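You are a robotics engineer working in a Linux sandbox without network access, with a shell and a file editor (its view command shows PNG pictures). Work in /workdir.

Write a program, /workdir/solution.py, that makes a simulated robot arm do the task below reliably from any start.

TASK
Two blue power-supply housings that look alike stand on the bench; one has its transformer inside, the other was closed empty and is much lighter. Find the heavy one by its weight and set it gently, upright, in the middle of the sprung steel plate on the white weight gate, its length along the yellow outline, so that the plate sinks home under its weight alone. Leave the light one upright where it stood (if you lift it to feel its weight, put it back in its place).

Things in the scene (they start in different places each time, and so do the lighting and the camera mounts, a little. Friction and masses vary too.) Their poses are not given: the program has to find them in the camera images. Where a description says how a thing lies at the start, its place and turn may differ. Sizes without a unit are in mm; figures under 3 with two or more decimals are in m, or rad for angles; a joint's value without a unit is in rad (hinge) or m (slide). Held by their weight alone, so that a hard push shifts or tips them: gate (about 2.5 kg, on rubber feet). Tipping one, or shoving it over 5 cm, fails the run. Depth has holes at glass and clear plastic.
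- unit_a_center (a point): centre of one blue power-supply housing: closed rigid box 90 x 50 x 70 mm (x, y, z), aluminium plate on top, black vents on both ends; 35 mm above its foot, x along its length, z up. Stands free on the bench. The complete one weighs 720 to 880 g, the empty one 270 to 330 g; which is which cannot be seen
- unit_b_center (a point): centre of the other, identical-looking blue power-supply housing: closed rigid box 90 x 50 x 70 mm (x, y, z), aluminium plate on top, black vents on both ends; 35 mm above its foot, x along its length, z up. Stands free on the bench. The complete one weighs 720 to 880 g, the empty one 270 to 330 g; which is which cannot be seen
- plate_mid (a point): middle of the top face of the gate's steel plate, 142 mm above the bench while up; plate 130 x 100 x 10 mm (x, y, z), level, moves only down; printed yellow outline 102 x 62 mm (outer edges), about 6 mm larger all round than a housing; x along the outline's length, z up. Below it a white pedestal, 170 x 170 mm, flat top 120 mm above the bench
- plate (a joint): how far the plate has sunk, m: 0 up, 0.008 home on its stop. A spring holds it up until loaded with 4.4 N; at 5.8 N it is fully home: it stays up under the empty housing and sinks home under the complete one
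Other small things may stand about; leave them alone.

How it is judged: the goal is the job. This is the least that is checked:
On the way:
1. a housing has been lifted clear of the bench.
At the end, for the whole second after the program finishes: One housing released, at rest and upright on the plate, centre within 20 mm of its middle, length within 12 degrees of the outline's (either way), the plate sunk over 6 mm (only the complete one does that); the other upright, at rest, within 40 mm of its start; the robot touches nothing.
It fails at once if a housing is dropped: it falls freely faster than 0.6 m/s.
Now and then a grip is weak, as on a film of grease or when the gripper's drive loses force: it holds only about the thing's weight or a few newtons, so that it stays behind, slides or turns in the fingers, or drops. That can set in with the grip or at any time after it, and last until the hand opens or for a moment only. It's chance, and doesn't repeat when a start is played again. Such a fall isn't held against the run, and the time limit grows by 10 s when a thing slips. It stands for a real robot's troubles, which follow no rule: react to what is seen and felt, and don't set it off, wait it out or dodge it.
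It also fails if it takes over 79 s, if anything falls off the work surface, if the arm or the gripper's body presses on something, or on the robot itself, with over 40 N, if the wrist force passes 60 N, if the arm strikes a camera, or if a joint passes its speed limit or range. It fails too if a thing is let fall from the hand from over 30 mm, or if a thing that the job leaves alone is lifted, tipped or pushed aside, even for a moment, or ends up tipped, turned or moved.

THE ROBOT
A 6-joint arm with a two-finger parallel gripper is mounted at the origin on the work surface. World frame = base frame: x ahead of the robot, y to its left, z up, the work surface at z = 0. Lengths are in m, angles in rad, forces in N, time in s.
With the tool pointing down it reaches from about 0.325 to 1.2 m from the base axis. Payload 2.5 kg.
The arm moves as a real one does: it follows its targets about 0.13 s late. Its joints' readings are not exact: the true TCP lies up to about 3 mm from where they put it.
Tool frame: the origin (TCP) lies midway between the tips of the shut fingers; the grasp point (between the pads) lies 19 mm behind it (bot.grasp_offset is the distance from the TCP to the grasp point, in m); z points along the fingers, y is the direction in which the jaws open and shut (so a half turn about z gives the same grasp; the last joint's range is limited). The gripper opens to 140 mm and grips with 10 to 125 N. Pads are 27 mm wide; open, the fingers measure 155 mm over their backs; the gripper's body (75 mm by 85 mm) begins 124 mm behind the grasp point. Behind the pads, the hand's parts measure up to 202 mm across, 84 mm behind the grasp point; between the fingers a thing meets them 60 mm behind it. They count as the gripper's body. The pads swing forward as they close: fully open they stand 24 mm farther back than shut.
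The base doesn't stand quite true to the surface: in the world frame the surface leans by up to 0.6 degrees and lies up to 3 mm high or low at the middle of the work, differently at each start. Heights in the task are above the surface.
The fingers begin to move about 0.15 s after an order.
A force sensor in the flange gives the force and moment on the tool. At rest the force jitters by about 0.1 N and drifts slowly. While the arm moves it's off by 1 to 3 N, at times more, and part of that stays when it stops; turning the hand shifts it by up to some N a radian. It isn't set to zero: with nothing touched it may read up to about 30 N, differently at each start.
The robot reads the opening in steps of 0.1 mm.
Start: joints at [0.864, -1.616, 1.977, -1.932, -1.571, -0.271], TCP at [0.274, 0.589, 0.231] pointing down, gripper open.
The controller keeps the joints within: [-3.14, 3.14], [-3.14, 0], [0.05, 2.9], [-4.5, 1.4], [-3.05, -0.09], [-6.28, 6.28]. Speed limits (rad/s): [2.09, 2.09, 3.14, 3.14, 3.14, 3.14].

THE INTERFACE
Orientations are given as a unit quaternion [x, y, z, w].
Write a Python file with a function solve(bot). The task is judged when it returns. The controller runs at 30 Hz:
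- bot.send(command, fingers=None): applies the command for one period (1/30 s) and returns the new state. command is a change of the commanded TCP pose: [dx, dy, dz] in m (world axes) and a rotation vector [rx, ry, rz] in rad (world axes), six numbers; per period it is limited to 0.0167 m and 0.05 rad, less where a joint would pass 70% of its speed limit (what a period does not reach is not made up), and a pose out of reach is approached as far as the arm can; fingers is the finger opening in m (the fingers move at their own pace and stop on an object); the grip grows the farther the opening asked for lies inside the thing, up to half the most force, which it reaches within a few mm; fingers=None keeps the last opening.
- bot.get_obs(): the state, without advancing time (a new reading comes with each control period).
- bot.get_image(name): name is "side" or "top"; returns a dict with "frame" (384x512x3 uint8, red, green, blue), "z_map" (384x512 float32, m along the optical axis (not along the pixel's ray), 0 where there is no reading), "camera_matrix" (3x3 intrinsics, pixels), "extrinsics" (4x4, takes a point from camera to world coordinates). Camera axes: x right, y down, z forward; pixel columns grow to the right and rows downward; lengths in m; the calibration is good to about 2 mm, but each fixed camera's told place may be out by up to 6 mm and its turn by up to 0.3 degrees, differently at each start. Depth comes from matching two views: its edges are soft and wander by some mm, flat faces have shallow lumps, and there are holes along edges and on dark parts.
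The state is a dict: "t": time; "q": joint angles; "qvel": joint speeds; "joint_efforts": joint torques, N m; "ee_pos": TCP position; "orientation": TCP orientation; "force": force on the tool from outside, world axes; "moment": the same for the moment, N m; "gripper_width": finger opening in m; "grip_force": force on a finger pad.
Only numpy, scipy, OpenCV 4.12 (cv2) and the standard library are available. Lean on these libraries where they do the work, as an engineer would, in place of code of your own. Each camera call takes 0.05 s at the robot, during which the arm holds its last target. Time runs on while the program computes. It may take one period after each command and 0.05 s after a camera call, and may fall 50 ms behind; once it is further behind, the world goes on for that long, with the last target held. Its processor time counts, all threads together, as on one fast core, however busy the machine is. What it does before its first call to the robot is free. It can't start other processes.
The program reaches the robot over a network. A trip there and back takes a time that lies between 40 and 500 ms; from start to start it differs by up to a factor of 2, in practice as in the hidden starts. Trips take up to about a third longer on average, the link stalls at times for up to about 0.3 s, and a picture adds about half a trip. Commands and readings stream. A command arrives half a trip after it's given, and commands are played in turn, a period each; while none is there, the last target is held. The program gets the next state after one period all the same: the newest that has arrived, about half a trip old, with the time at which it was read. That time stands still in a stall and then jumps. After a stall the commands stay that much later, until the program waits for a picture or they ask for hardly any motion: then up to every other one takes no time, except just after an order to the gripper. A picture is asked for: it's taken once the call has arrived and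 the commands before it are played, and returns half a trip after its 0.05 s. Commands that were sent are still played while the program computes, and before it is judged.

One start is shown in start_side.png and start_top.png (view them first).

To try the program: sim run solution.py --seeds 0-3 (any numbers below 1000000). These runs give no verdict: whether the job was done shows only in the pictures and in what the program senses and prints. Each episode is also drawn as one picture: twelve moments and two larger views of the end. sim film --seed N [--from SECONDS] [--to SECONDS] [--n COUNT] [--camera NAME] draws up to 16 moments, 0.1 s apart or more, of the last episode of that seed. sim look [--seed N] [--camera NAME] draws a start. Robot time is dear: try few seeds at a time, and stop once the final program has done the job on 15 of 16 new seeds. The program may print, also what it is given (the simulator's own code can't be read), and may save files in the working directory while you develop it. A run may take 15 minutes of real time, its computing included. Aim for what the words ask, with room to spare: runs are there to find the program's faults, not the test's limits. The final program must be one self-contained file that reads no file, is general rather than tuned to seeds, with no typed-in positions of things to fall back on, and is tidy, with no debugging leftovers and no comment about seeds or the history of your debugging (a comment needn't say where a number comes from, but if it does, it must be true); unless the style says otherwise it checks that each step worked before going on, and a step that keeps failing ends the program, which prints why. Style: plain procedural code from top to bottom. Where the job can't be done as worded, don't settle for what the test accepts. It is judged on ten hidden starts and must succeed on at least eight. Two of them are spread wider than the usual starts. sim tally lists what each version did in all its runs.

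View /workdir/start_side.png

View /workdir/start_top.png

```bash
cd /workdir; ls -la; sim --help; which python python3; python3 -c "import numpy, scipy, cv2; print(numpy.__version__, scipy.__version__, cv2.__version__)"; nproc
```

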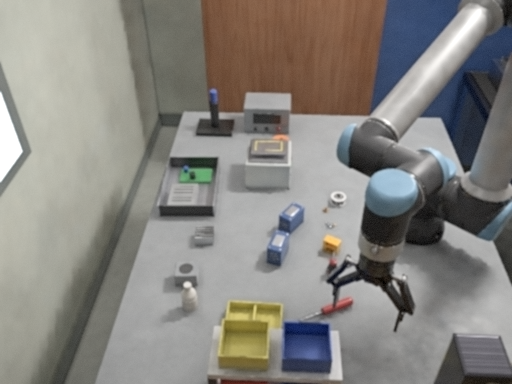

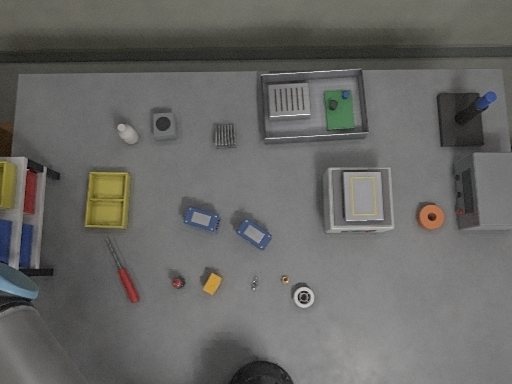

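```text
total 496
drwxr-xr-x  3 agent agent   4096 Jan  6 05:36 .
drwxr-xr-x 23 root  root    4096 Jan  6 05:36 ..
drwxr-xr-x  2 agent agent   4096 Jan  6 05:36 pics
-rw-r--r--  1 agent agent 244892 Jan  1  1970 start_side.png
-rw-r--r--  1 agent agent 248679 Jan  1  1970 start_top.png
usage: sim [-h] {run,look,film,tally} ...

positional arguments:
  {run,look,film,tally}

options:
  -h, --help            show this help message and exit
/bin/python
/bin/python3
2.3.5 1.16.1 4.12.0
4
```

```bash
cd /workdir; for c in run look film tally; do sim $c --help; done; ls pics; sim tally
```

```text
usage: sim run [-h] [--seeds SEEDS] [--film] program

positional arguments:
  program

options:
  -h, --help     show this help message and exit
  --seeds SEEDS
  --film
usage: sim look [-h] [--seed SEED] [--camera CAMERA]

options:
  -h, --help       show this help message and exit
  --seed SEED
  --camera CAMERA
usage: sim film [-h] [--seed SEED] [--from START] [--to STOP] [--n N]
                [--camera CAMERA]

options:
  -h, --help       show this help message and exit
  --seed SEED
  --from START
  --to STOP
  --n N
  --camera CAMERA
usage: sim tally [-h] [program]

positional arguments:
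  program

options:
  -h, --help  show this help message and exit
no runs yet
```

```bash
cd /workdir; for s in 1 2 3 4 5 6; do sim look --seed $s; done; ls pics
```

```text
picture: /workdir/pics/look_1.png
picture: /workdir/pics/look_2.png
picture: /workdir/pics/look_3.png
picture: /workdir/pics/look_4.png
picture: /workdir/pics/look_5.png
picture: /workdir/pics/look_6.png
look_1.png
look_2.png
look_3.png
look_4.png
look_5.png
look_6.png
```

View /workdir/pics/look_1.png

View /workdir/pics/look_2.png

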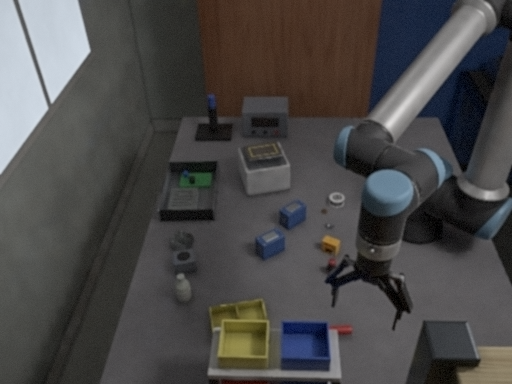

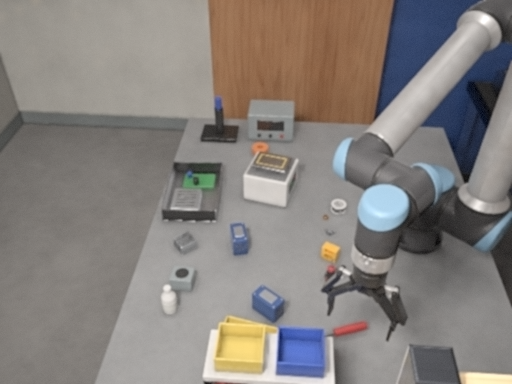

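```bash
cd /workdir; mkdir -p data; cat > cap.py <<'E'
import numpy as np, pickle, time, os
def solve(bot):
    o=bot.get_obs(); print(o, bot.grasp_offset)
    d={'obs':o,'top':[],'side':[]}
    for i in range(3):
        for n in ('top','side'):
            d[n].append(bot.get_image(n)); print(n,bot.get_obs()['t'])
    k=len(os.listdir('/workdir/data'))
    pickle.dump(d,open('/workdir/data/cap_%d.pkl'%k,'wb'))
E
sim run cap.py --seeds 0-7; ls data
```

```text
seed 0: ran (2.68 s)
  peaks (forces smoothed over 0.04 s; joint_speed as a share of its limit): {'wrist_N': 0.04, 'joint_speed': 0.0}
  printed:
    {'t': 0.0, 'q': array([ 0.86398454, -1.61630843,  1.97742959, -1.93189421, -1.57080013,
           -0.27104057]), 'qvel': array([ 6.51880247e-04, -3.37445089e-04, -1.81014022e-03, -5.15601929e-05,
           -1.70645286e-03, -2.91793420e-05]), 'joint_efforts': array([-7.77247939e-03, -4.03701520e+01, -4.45659637e+01, -4.27543478e+00,
           -1.50634911e-02,  5.69719454e-03]), 'ee_pos': array([0.2743951 , 0.58923799, 0.23119884]), 'orientation': array([ 8.43240675e-01,  5.37536198e-01, -1.05754825e-05,  5.21925310e-06]), 'force': array([  3.83933428,   7.27888275, -12.18572885]), 'moment': array([ 0.17080135, -0.22006553, -0.07606985]), 'grip_force': 0.0, 'gripper_width': 0.139948} 0.0188
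    top 0.1667
    side 0.3833
    top 0.6333
    side 0.85
    top 1.1083
    side 1.3167
seed 1: ran (2.32 s)
  peaks (forces smoothed over 0.04 s; joint_speed as a share of its limit): {'wrist_N': 0.03, 'joint_speed': 0.0}
  printed:
    {'t': 0.0, 'q': array([ 0.86400312, -1.61629117,  1.97740327, -1.93191275, -1.57079493,
           -0.2709906 ]), 'qvel': array([ 1.39688683e-05,  2.57540014e-04, -1.02594091e-03, -3.83143095e-05,
            2.37231007e-03,  1.76897810e-03]), 'joint_efforts': array([-4.28908142e-01, -3.95960345e+01, -4.47341816e+01, -4.29652375e+00,
           -4.75465863e-03,  1.31343515e-02]), 'ee_pos': array([0.27439725, 0.5892613 , 0.23120748]), 'orientation': array([ 8.43249111e-01,  5.37522964e-01,  1.86401301e-06, -1.30095926e-06]), 'force': array([ 1.05623089, -7.01069651, -3.1441848 ]), 'moment': array([-0.05998848,  0.03929229, -0.08510514]), 'grip_force': 0.0, 'gripper_width': 0.139948} 0.0188
    top 0.125
    side 0.3083
    top 0.4833
    side 0.6417
    top 0.7917
    side 0.9583
seed 2: ran (2.36 s)
  peaks (forces smoothed over 0.04 s; joint_speed as a share of its limit): {'wrist_N': 0.03, 'joint_speed': 0.0}
  printed:
    {'t': 0.0, 'q': array([ 0.86402871, -1.61629047,  1.97741551, -1.93189586, -1.57081523,
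           -0.27097564]), 'qvel': array([-0.00072564, -0.00096888,  0.00107019,  0.00040101,  0.00073086,
           -0.00084087]), 'joint_efforts': array([ 8.81299859e-02, -4.05867627e+01, -4.45255116e+01, -4.27042876e+00,
           -1.26138733e-02, -1.01641736e-02]), 'ee_pos': array([0.27437933, 0.58925373, 0.23119701]), 'orientation': array([ 8.43246254e-01,  5.37527445e-01, -9.43158940e-06,  1.27638572e-05]), 'force': array([ -0.28795398,  -2.6127053 , -10.47649791]), 'moment': array([ 0.10256235,  0.13785028, -0.03504057]), 'grip_force': 0.0, 'gripper_width': 0.139948} 0.0188
    top 0.225
    side 0.3667
    top 0.525
    side 0.6917
    top 0.8583
    side 1.0167
seed 3: ran (2.56 s)
  peaks (forces smoothed over 0.04 s; joint_speed as a share of its limit): {'wrist_N': 0.04, 'joint_speed': 0.0}
  printed:
    {'t': 0.0, 'q': array([ 0.86401047, -1.616294  ,  1.97739653, -1.93189784, -1.5707696 ,
           -0.27100053]), 'qvel': array([-0.00089082,  0.0008197 ,  0.00114111,  0.00014001,  0.00067808,
           -0.00098757]), 'joint_efforts': array([ 5.07295963e-01, -4.07786599e+01, -4.44886331e+01, -4.24925122e+00,
            1.51861067e-02, -2.14157222e-03]), 'ee_pos': array([0.27438485, 0.58926793, 0.23121187]), 'orientation': array([ 8.43244466e-01,  5.37530250e-01, -4.38585674e-06, -1.26312476e-05]), 'force': array([3.45741883, 0.04022976, 0.42861043]), 'moment': array([-0.00832403, -0.0444029 , -0.01382257]), 'grip_force': 0.0, 'gripper_width': 0.139948} 0.0188
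    top 0.1583
    side 0.3583
    top 0.5833
    side 0.7833
    top 1.0
    side 1.2083
seed 4: ran (2.26 s)
  peaks (forces smoothed over 0.04 s; joint_speed as a share of its limit): {'wrist_N': 0.04, 'joint_speed': 0.0}
  printed:
    {'t': 0.0, 'q': array([ 0.86400775, -1.61629047,  1.97741016, -1.93188287, -1.57079109,
           -0.2710017 ]), 'qvel': array([-2.00149603e-04,  4.74475736e-04, -3.24965718e-04, -8.64931378e-04,
            2.10588589e-04,  2.97894735e-05]), 'joint_efforts': array([-3.11170073e-01, -3.96706518e+01, -4.47347056e+01, -4.29183950e+00,
           -2.56112942e-02, -7.78130197e-03]), 'ee_pos': array([0.27438398, 0.58925236, 0.23119895]), 'orientation': array([ 8.43244883e-01,  5.37529596e-01, -1.66117996e-05,  2.33822031e-06]), 'force': array([-8.66612619, -0.77405999, -2.59306803]), 'moment': array([ 0.00774862,  0.26590123, -0.08137032]), 'grip_force': 0.0, 'gripper_width': 0.139948} 0.0188
    top 0.1333
    side 0.2833
    top 0.4417
    side 0.5917
    top 0.7667
    side 0.9083
seed 5: ran (2.5 s)
  peaks (forces smoothed over 0.04 s; joint_speed as a share of its limit): {'wrist_N': 0.05, 'joint_speed': 0.0}
  printed:
    {'t': 0.0, 'q': array([ 0.86401166, -1.61631044,  1.97740529, -1.93192673, -1.57078742,
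           -0.27102551]), 'qvel': array([ 0.0006795 ,  0.00184371, -0.0010025 , -0.00152763,  0.00070174,
           -0.00019458]), 'joint_efforts': array([-5.49792553e-03, -4.06212293e+01, -4.45429440e+01, -4.25815323e+00,
           -3.46978668e-02,  6.69513284e-03]), 'ee_pos': array([0.27439206, 0.58926763, 0.2312199 ]), 'orientation': array([ 8.43237433e-01,  5.37541283e-01,  1.56999532e-05, -9.45529467e-06]), 'force': array([ 1.62391462, -8.54623745, -1.68614035]), 'moment': array([-0.53151235, -0.17322396,  0.35030097]), 'grip_force': 0.0, 'gripper_width': 0.139948} 0.0188
    top 0.1167
    side 0.4917
    top 0.65
    side 0.8333
    top 0.9917
    side 1.1583
seed 6: ran (2.98 s)
  peaks (forces smoothed over 0.04 s; joint_speed as a share of its limit): {'wrist_N': 0.04, 'joint_speed': 0.0}
  printed:
    {'t': 0.0, 'q': array([ 0.86398271, -1.61631345,  1.97740466, -1.93190611, -1.57082174,
           -0.27097868]), 'qvel': array([-7.53663684e-04,  1.57028023e-03,  1.51132625e-05, -6.15640595e-04,
           -3.02229594e-04,  4.08775745e-04]), 'joint_efforts': array([-3.79443680e-01, -3.98242698e+01, -4.46993321e+01, -4.27465502e+00,
           -6.68400724e-03,  6.53039773e-03]), 'ee_pos': array([0.27441383, 0.58924616, 0.23121972]), 'orientation': array([8.43257800e-01, 5.37509332e-01, 1.25917819e-05, 9.43885566e-06]), 'force': array([-3.75814469,  9.71821329,  1.07351998]), 'moment': array([0.25473945, 0.08165885, 0.04732872]), 'grip_force': 0.0, 'gripper_width': 0.139948} 0.0188
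    top 0.175
    side 0.425
    top 0.6667
    side 0.9083
    top 1.3583
    side 1.6083
seed 7: ran (2.3 s)
  peaks (forces smoothed over 0.04 s; joint_speed as a share of its limit): {'wrist_N': 0.03, 'joint_speed': 0.0}
  printed:
    {'t': 0.0, 'q': array([ 0.86398965, -1.61628972,  1.97740054, -1.93193406, -1.57079087,
           -0.27101955]), 'qvel': array([-4.97517577e-04,  2.02487752e-04,  3.33775225e-04,  3.49650727e-05,
            2.07359420e-03, -1.13003327e-03]), 'joint_efforts': array([ 2.39231468e-01, -4.08031753e+01, -4.44878771e+01, -4.23113583e+00,
           -1.99956835e-02, -1.96565125e-02]), 'ee_pos': array([0.2744101 , 0.58926562, 0.23121091]), 'orientation': array([ 8.43244950e-01,  5.37529491e-01,  1.20736584e-05, -6.54382880e-06]), 'force': array([ 2.04870199, -6.81927596,  0.74317558]), 'moment': array([-0.13316429, -0.04916142, -0.01475867]), 'grip_force': 0.0, 'gripper_width': 0.139948} 0.0188
    top 0.125
    side 0.3
    top 0.4583
    side 0.625
    top 0.8
    side 0.9667
8 run
cap_0.pkl
cap_1.pkl
cap_2.pkl
cap_3.pkl
cap_4.pkl
cap_5.pkl
cap_6.pkl
cap_7.pkl
```

```bash
cd /workdir; cat > v.py <<'E'
import pickle,numpy as np,cv2
np.set_printoptions(precision=4,suppress=True)
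ims=[]
for k in range(8):
    d=pickle.load(open(f'data/cap_{k}.pkl','rb'))
    ims.append(d['top'][0]['frame'][:,:,::-1])
    if k<2:
        for n in ('top','side'): print(d[n][0]['camera_matrix'],d[n][0]['extrinsics'])
ims.append(ims[0]*0)
cv2.imwrite('pics/tops.png',np.vstack([np.hstack(ims[i*3:i*3+3]) for i in range(3)]))
def cloud(im):
    K=im['camera_matrix'];T=im['extrinsics'];z=im['z_map']
    v,u=np.mgrid[:z.shape[0],:z.shape[1]]
    P=np.stack([(u-K[0,2])/K[0,0]*z,(v-K[1,2])/K[1,1]*z,z],-1)
    return P@T[:3,:3].T+T[:3,3]
d=pickle.load(open('data/cap_0.pkl','rb'))
rows=[]
for n in ('top','side'):
    im=d[n][0];P=cloud(im)
    h=cv2.applyColorMap(np.clip((P[...,2]+.02)/.18*255,0,255).astype(np.uint8),cv2.COLORMAP_TURBO);h[im['z_map']==0]=0
    a=np.hstack([im['frame'][120:310,150:420,::-1],h[120:310,150:420]])
    rows.append(cv2.resize(a,None,fx=3,fy=3,interpolation=cv2.INTER_NEAREST))
cv2.imwrite('pics/z.png',np.vstack(rows))
print(np.std(d['top'][0]['z_map'][250:270,350:400]-d['top'][1]['z_map'][250:270,350:400]),np.std(d['top'][0]['z_map'][250:270,350:400]))
E
python v.py
```

View /workdir/pics/tops.png

View /workdir/pics/z.png

```text
[[433.9111   0.     256.1767]
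 [  0.     433.9111 193.5475]
 [  0.       0.       1.    ]] [[ 0.0144 -0.9865  0.1631  0.3453]
 [-0.9997 -0.0175 -0.0178  0.0178]
 [ 0.0204 -0.1628 -0.9865  1.2774]
 [ 0.      0.      0.      1.    ]]
[[509.2128   0.     263.5368]
 [  0.     509.2128 198.4533]
 [  0.       0.       1.    ]] [[-0.9974 -0.0463  0.0547  0.4552]
 [-0.0717  0.6419 -0.7634  1.346 ]
 [ 0.0002 -0.7654 -0.6436  1.26  ]
 [ 0.      0.      0.      1.    ]]
[[433.9111   0.     256.1767]
 [  0.     433.9111 193.5475]
 [  0.       0.       1.    ]] [[-0.0199 -0.9873  0.1577  0.3467]
 [-0.9998  0.0202  0.0002  0.0104]
 [-0.0034 -0.1576 -0.9875  1.2743]
 [ 0.      0.      0.      1.    ]]
[[509.2128   0.     263.5368]
 [  0.     509.2128 198.4533]
 [  0.       0.       1.    ]] [[-0.9993 -0.0167  0.0336  0.4713]
 [-0.0366  0.6353 -0.7714  1.3514]
 [-0.0085 -0.7721 -0.6355  1.2293]
 [ 0.      0.      0.      1.    ]]
0.08992047 0.08051667
```

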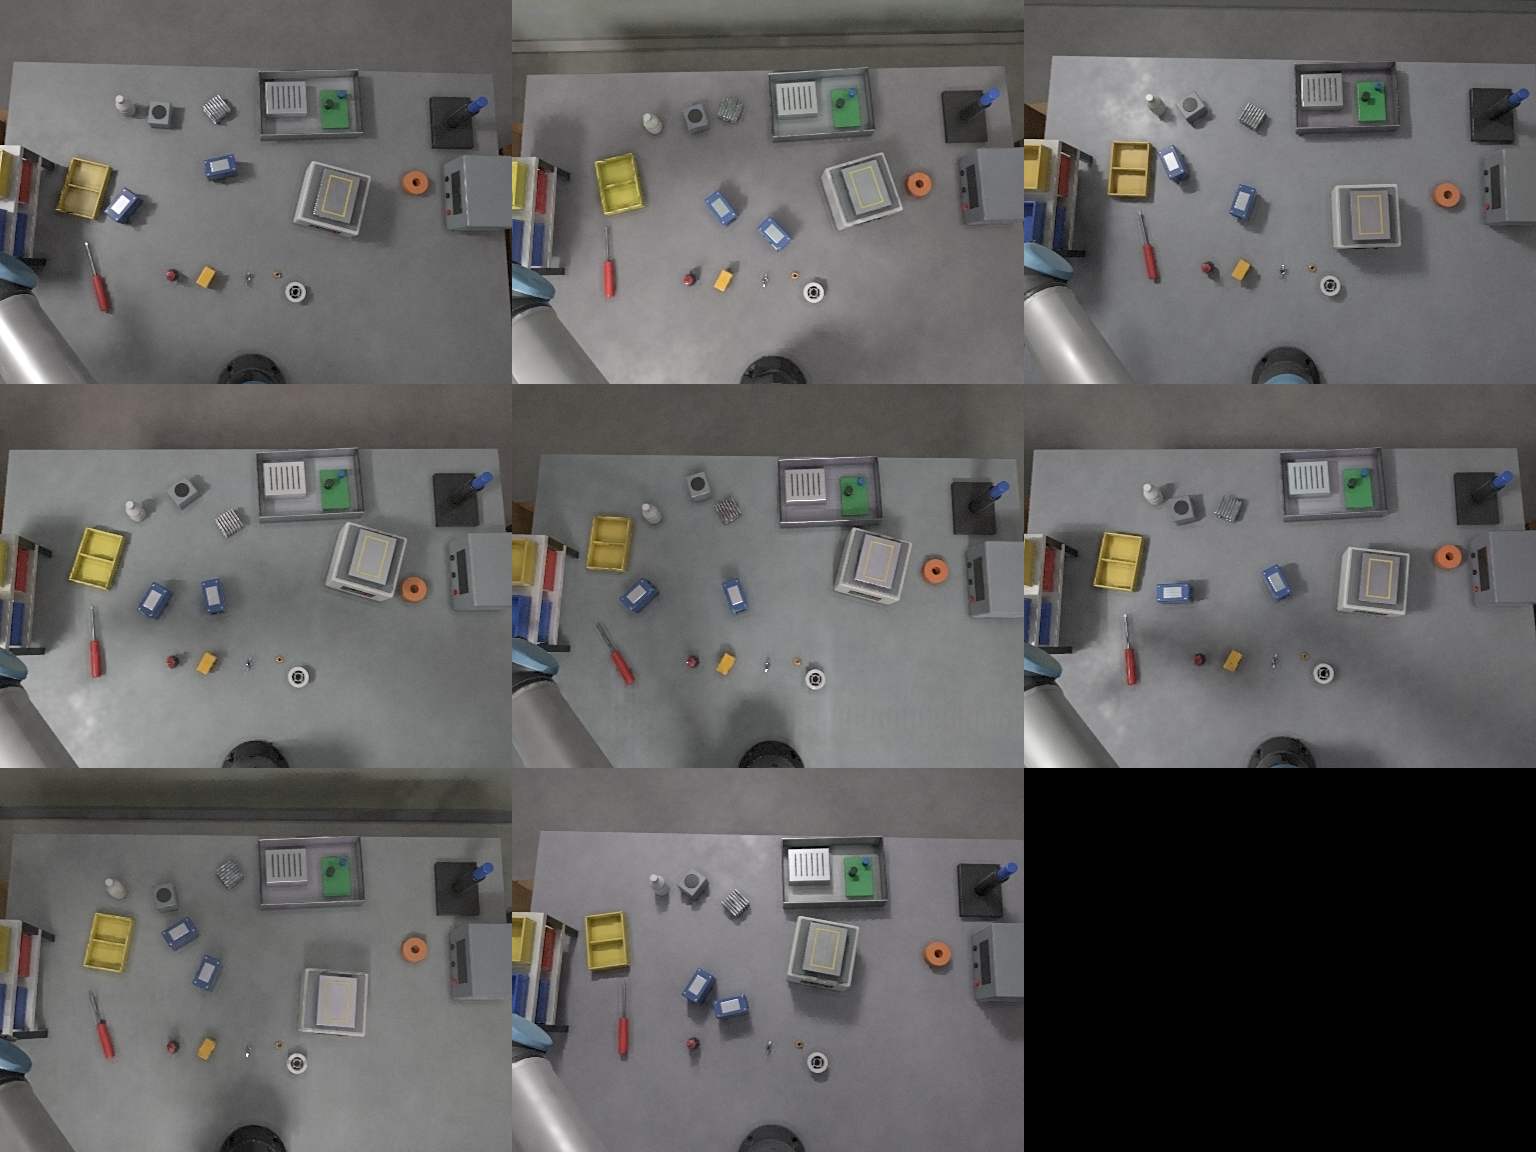

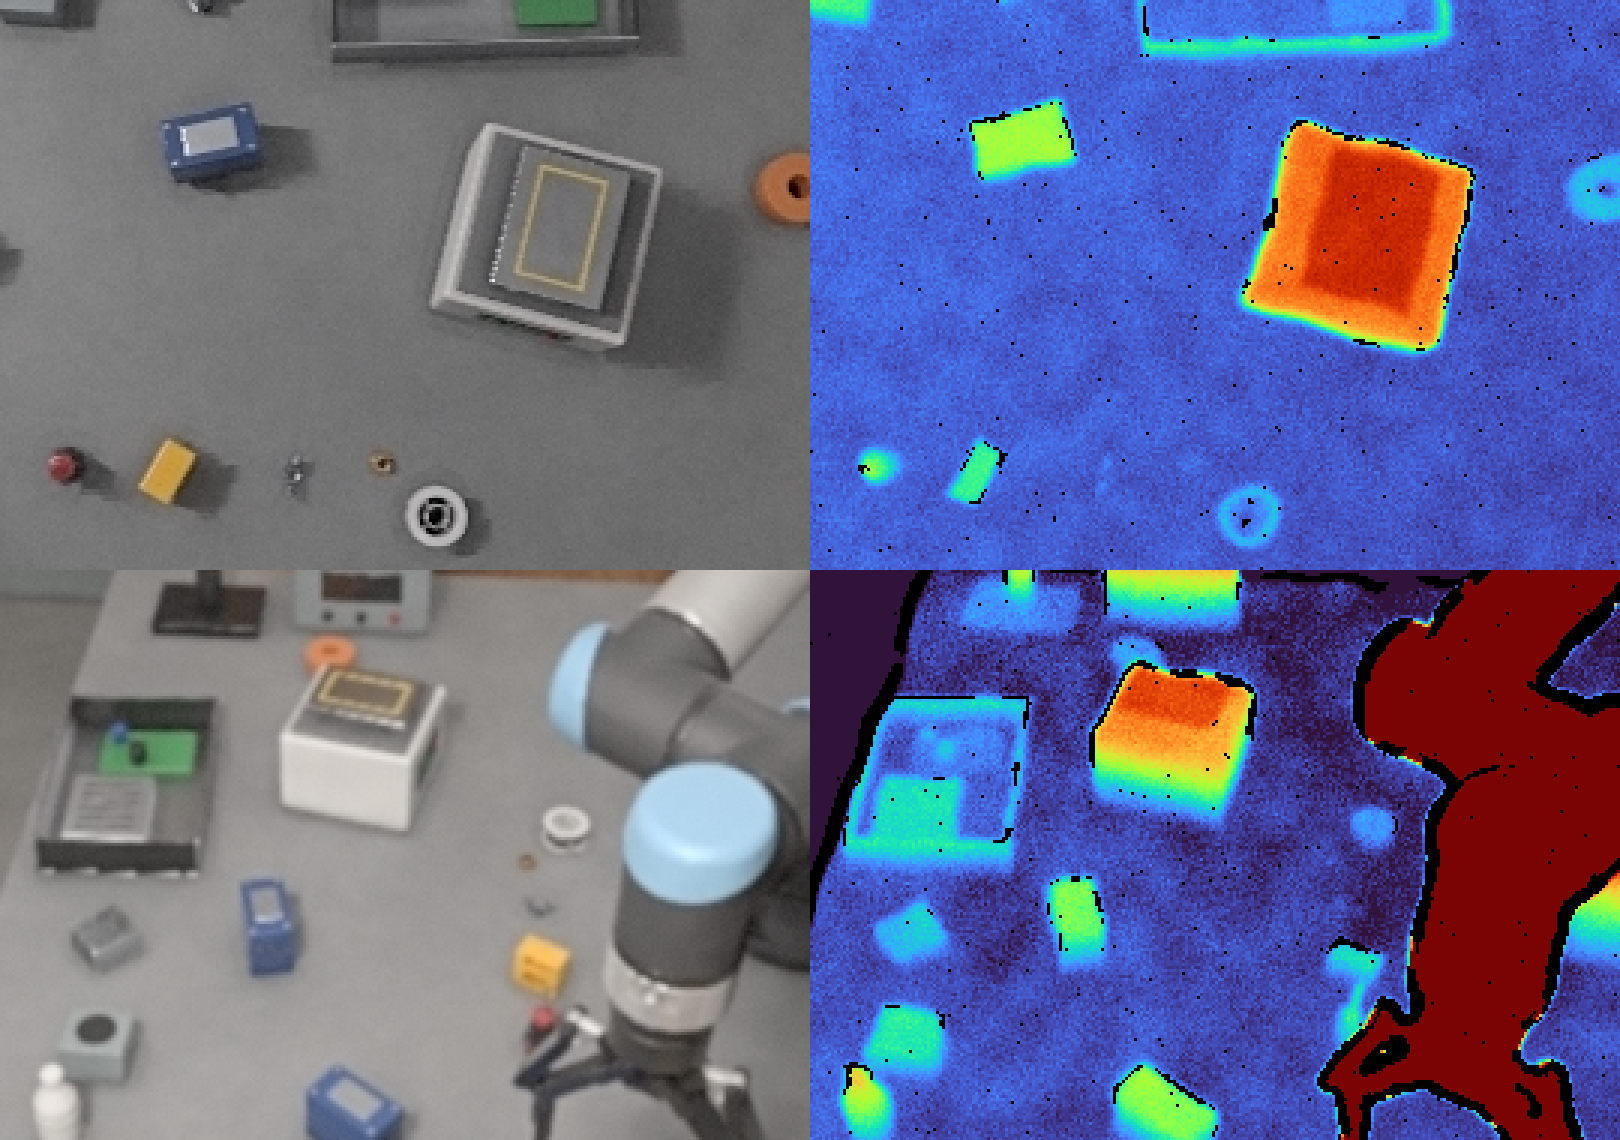

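```bash
cd /workdir; cat > v2.py <<'E'
import pickle,numpy as np,cv2
np.set_printoptions(precision=4,suppress=True)
H=[[(221,167),(124,206),(336,194)],[(209,208),(262,234),(355,186)],[(150,163),(220,202),(347,215)],[(154,216),(213,212),(372,172)],[(127,211),(223,211),(366,176)],[(150,208),(253,199),(355,194)],[(179,165),(207,204),(336,230)],[(187,218),(219,238),(313,180)]]
rows=[]
for k in range(8):
    d=pickle.load(open(f'data/cap_{k}.pkl','rb'))
    f=np.mean([i['frame'] for i in d['top']],0).astype(np.uint8)[:,:,::-1]
    rows.append(np.vstack([cv2.resize(f[v-r:v+r,u-r:u+r],(380,380),interpolation=cv2.INTER_CUBIC) for (u,v),r in zip(H[k],(28,28,45))]))
    z=[i['z_map'] for i in d['top']]; m=(z[0]>0)&(z[1]>0)&(z[0]<1.5)
    print(1.48*np.median(abs(z[0]-z[1])[m]), np.std(d['top'][0]['frame'].astype(float)-d['top'][1]['frame']))
cv2.imwrite('pics/a.png',np.hstack(rows[:4]));cv2.imwrite('pics/b.png',np.hstack(rows[4:]))
E
python v2.py
```

View /workdir/pics/a.png

View /workdir/pics/b.png

```text
0.0037745382 3.0302853847682982
0.0038032962 2.852758431048855
0.0037233734 2.9895574568963026
0.0037105824 2.8382668995054074
0.0037944748 2.979969048156342
0.0037288428 2.996602994491528
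0.0037403107 3.069183907836027
0.0036715032 2.8554696076318993
```

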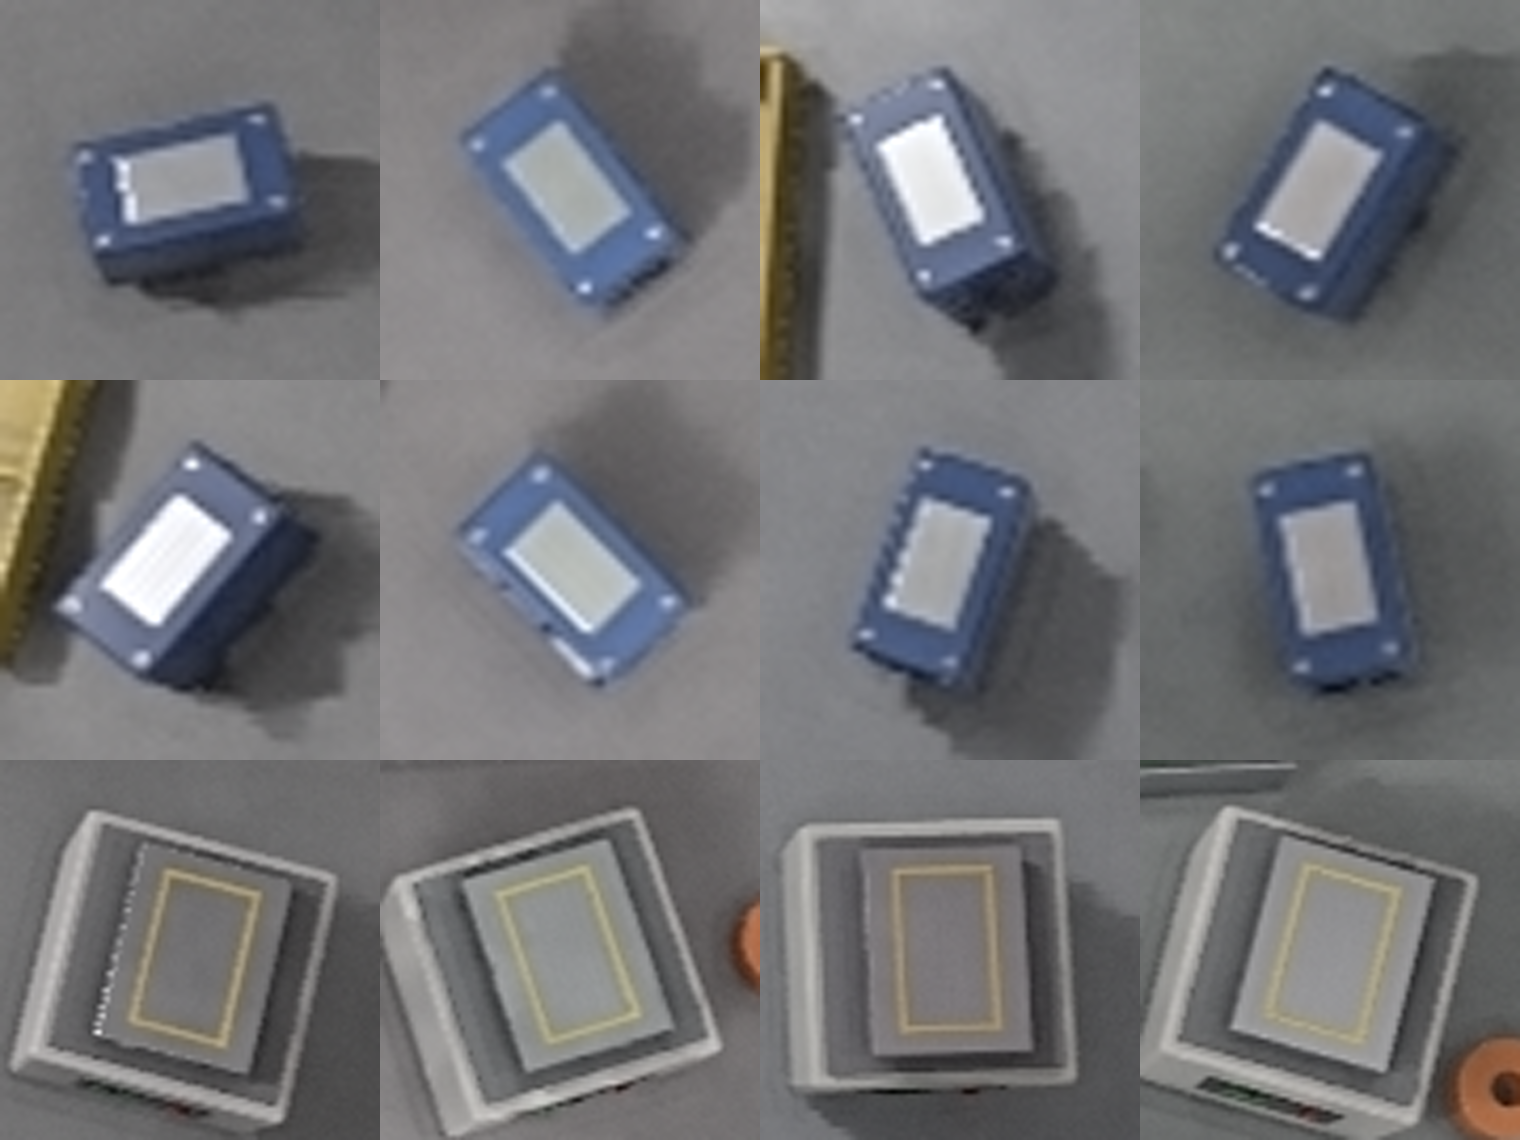

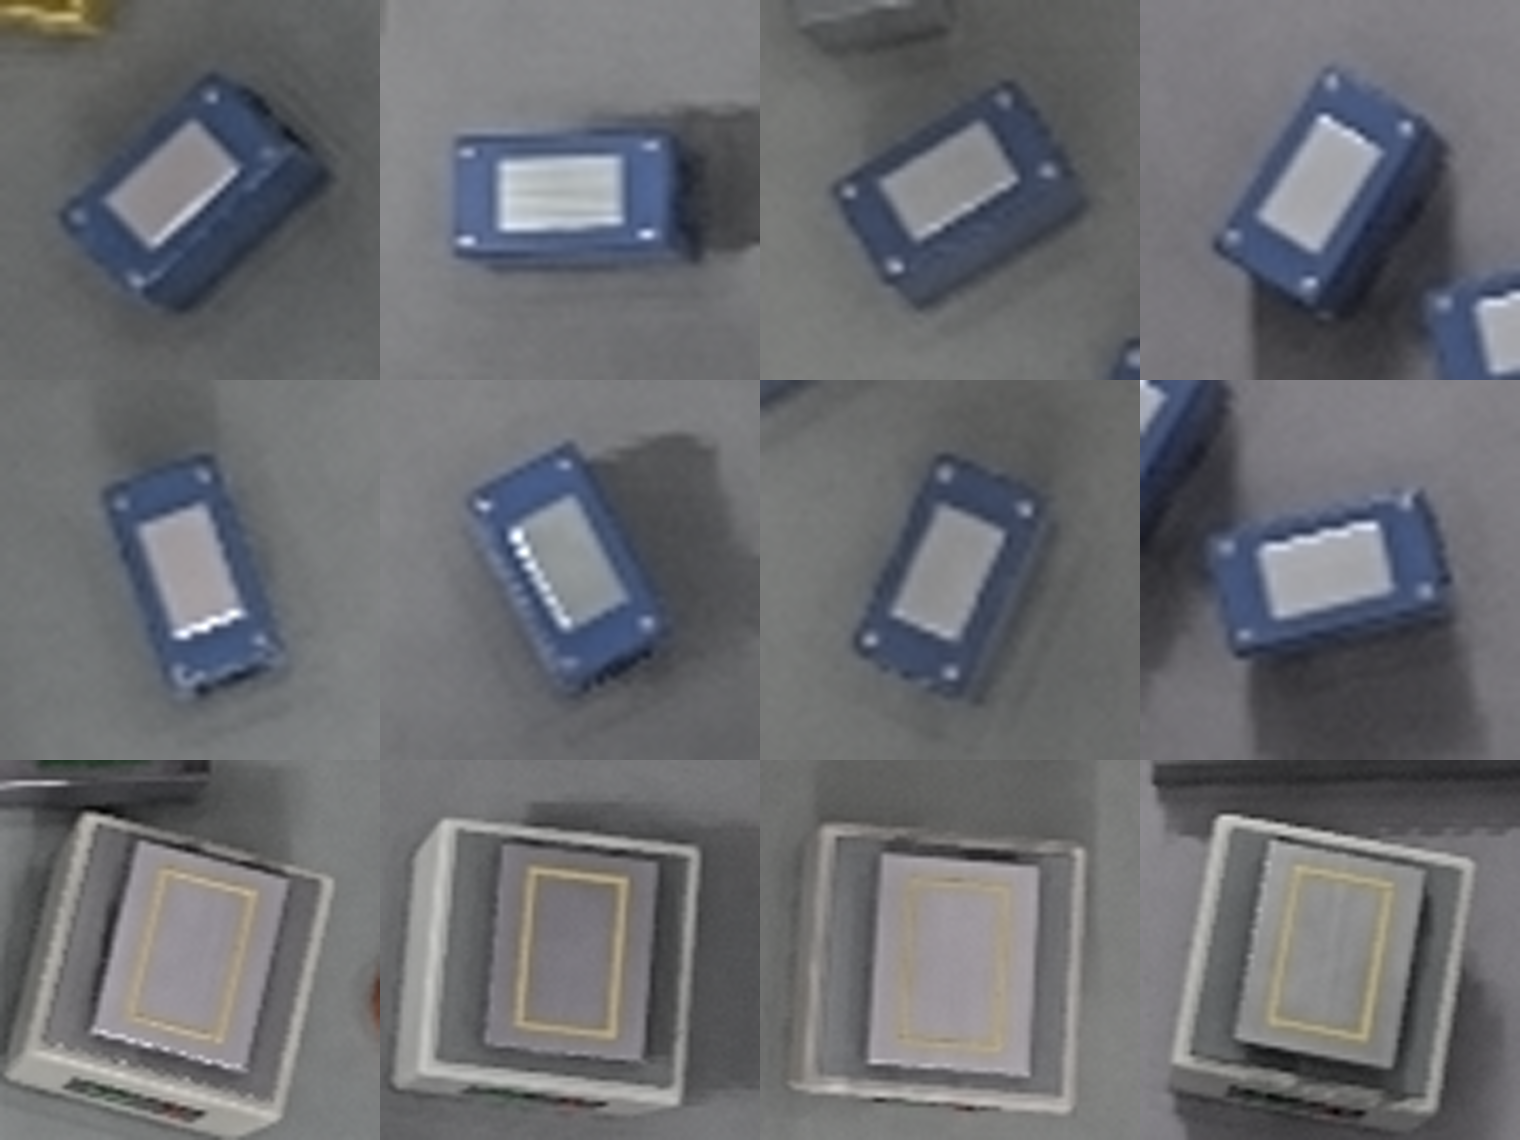

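```bash
cd /workdir; cat > v3.py <<'E'
import pickle,numpy as np,cv2
np.set_printoptions(precision=4,suppress=True)
def cloud(im,z):
    K=im['camera_matrix'];T=im['extrinsics']
    v,u=np.mgrid[:z.shape[0],:z.shape[1]]
    P=np.stack([(u-K[0,2])/K[0,0]*z,(v-K[1,2])/K[1,1]*z,z],-1)
    return P@T[:3,:3].T+T[:3,3]
import matplotlib; matplotlib.use('Agg')
E
python -c "import matplotlib" ; cat > v3.py <<'E'
import pickle,numpy as np,cv2
np.set_printoptions(precision=4,suppress=True)
def cloud(im,z):
    K=im['camera_matrix'];T=im['extrinsics']
    v,u=np.mgrid[:z.shape[0],:z.shape[1]]
    P=np.stack([(u-K[0,2])/K[0,0]*z,(v-K[1,2])/K[1,1]*z,z],-1)
    return P@T[:3,:3].T+T[:3,3]
H=[[(221,165),(122,204),(336,194)],[(209,208),(262,234),(355,186)],[(148,161),(219,202),(347,215)],[(152,216),(213,211),(372,172)],[(125,211),(223,211),(366,176)],[(148,208),(253,199),(355,194)],[(177,164),(207,204),(336,230)],[(185,218),(219,238),(313,180)]]
out=[]
for k in range(8):
    d=pickle.load(open(f'data/cap_{k}.pkl','rb'))
    for n in ('side','top'):
        z=np.median([i['z_map'] for i in d[n]],0);P=cloud(d[n][0],z)
        m=(abs(P[...,2])<.03)&(P[...,0]>.2)&(P[...,0]<.85)&(abs(P[...,1])<.55)
        Q=P[m];A=np.c_[Q[:,0]-.55,Q[:,1],np.ones(len(Q))];w=np.ones(len(Q),bool)
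        for t in (.012,.006,.006): c=np.linalg.lstsq(A[w],Q[w,2],rcond=None)[0];w=abs(A@c-Q[:,2])<t
        print(k,n,c,np.std((A@c-Q[:,2])[w]))
    h=P[...,2]-(c[0]*(P[...,0]-.55)+c[1]*P[...,1]+c[2])
    print('   ',[(P[v,u,:2],round(np.median(h[v-4:v+5,u-4:u+5]),4)) for u,v in H[k]])
    if k in(0,5):
        G=np.zeros((250,400));m=z>0
        i=((1.0-P[...,0][m])/.004).astype(int);j=((.8-P[...,1][m])/.004).astype(int);ok=(i>=0)&(i<250)&(j>=0)&(j<400)
        np.maximum.at(G,(i[ok],j[ok]),h[m][ok]);g=cv2.resize(cv2.applyColorMap(np.clip(G/.3*255,0,255).astype(np.uint8),cv2.COLORMAP_TURBO),None,fx=3,fy=3,interpolation=0)
        g[::75]=128;g[:,::75]=128;out.append(g)
        print('bin',G[70:130,70:110].max(),'rack',G[60:150,20:65].max())
cv2.imwrite('pics/z.png',np.vstack(out))
E
python v3.py
```

View /workdir/pics/z.png

```text
0 side [ 0.0081  0.0085 -0.0076] 0.002735063310864934
0 top [ 0.0055  0.0077 -0.    ] 0.0022050403241026923
    [(array([0.6254, 0.0973]), np.float64(0.0689)), (array([0.5081, 0.3689]), np.float64(0.0719)), (array([ 0.5355, -0.2152]), np.float64(0.1435))]
bin 0.07543904532494125 rack 0.2503698382608439
1 side [-0.0104 -0.002  -0.0027] 0.0027439809357212666
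1 top [-0.0085  0.005  -0.0027] 0.002215662419533052
    [(array([0.5009, 0.1434]), np.float64(0.07)), (array([ 0.4255, -0.0033]), np.float64(0.0695)), (array([ 0.543 , -0.2524]), np.float64(0.1421))]
2 side [ 0.0108 -0.0025  0.0038] 0.0026795084592238093
2 top [ 0.0097 -0.0002  0.002 ] 0.0021922875408619887
    [(array([0.605 , 0.3299]), np.float64(0.0727)), (array([0.4934, 0.1254]), np.float64(0.0695)), (array([ 0.458 , -0.2178]), np.float64(0.1422))]
3 side [-0.0034  0.007   0.002 ] 0.002698105792031247
3 top [0.0003 0.0071 0.0029] 0.002144268771308662
    [(array([0.4814, 0.2799]), np.float64(0.0706)), (array([0.494 , 0.1136]), np.float64(0.0725)), (array([ 0.5853, -0.308 ]), np.float64(0.1413))]
4 side [-0.007  -0.0012 -0.0015] 0.0028196127127150432
4 top [-0.0067 -0.0019 -0.0071] 0.0022344164074317246
    [(array([0.4907, 0.3876]), np.float64(0.0696)), (array([0.493 , 0.1088]), np.float64(0.0711)), (array([ 0.5829, -0.2792]), np.float64(0.1413))]
5 side [ 0.0031  0.0093 -0.0002] 0.0026849604262213465
5 top [-0.      0.0092 -0.0049] 0.002211756551460033
    [(array([0.4953, 0.2985]), np.float64(0.0699)), (array([0.5164, 0.007 ]), np.float64(0.0697)), (array([ 0.516 , -0.2623]), np.float64(0.1406))]
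bin 0.033375181864937986 rack 0.25025453228983513
6 side [-0.0033  0.0006  0.0033] 0.002695294684441334
6 top [-0.0053 -0.0025  0.0087] 0.0021788059470327615
    [(array([0.624 , 0.2159]), np.float64(0.0713)), (array([0.5126, 0.1289]), np.float64(0.0701)), (array([ 0.442 , -0.2135]), np.float64(0.1395))]
7 side [0.0039 0.0077 0.0042] 0.00263598517112958
7 top [0.0084 0.0073 0.0071] 0.0021778880247316696
    [(array([0.4623, 0.2125]), np.float64(0.0707)), (array([0.4107, 0.1173]), np.float64(0.0691)), (array([ 0.5629, -0.1287]), np.float64(0.1421))]
Traceback (most recent call last):
  File "<string>", line 1, in <module>
    import matplotlib
ModuleNotFoundError: No module named 'matplotlib'
```

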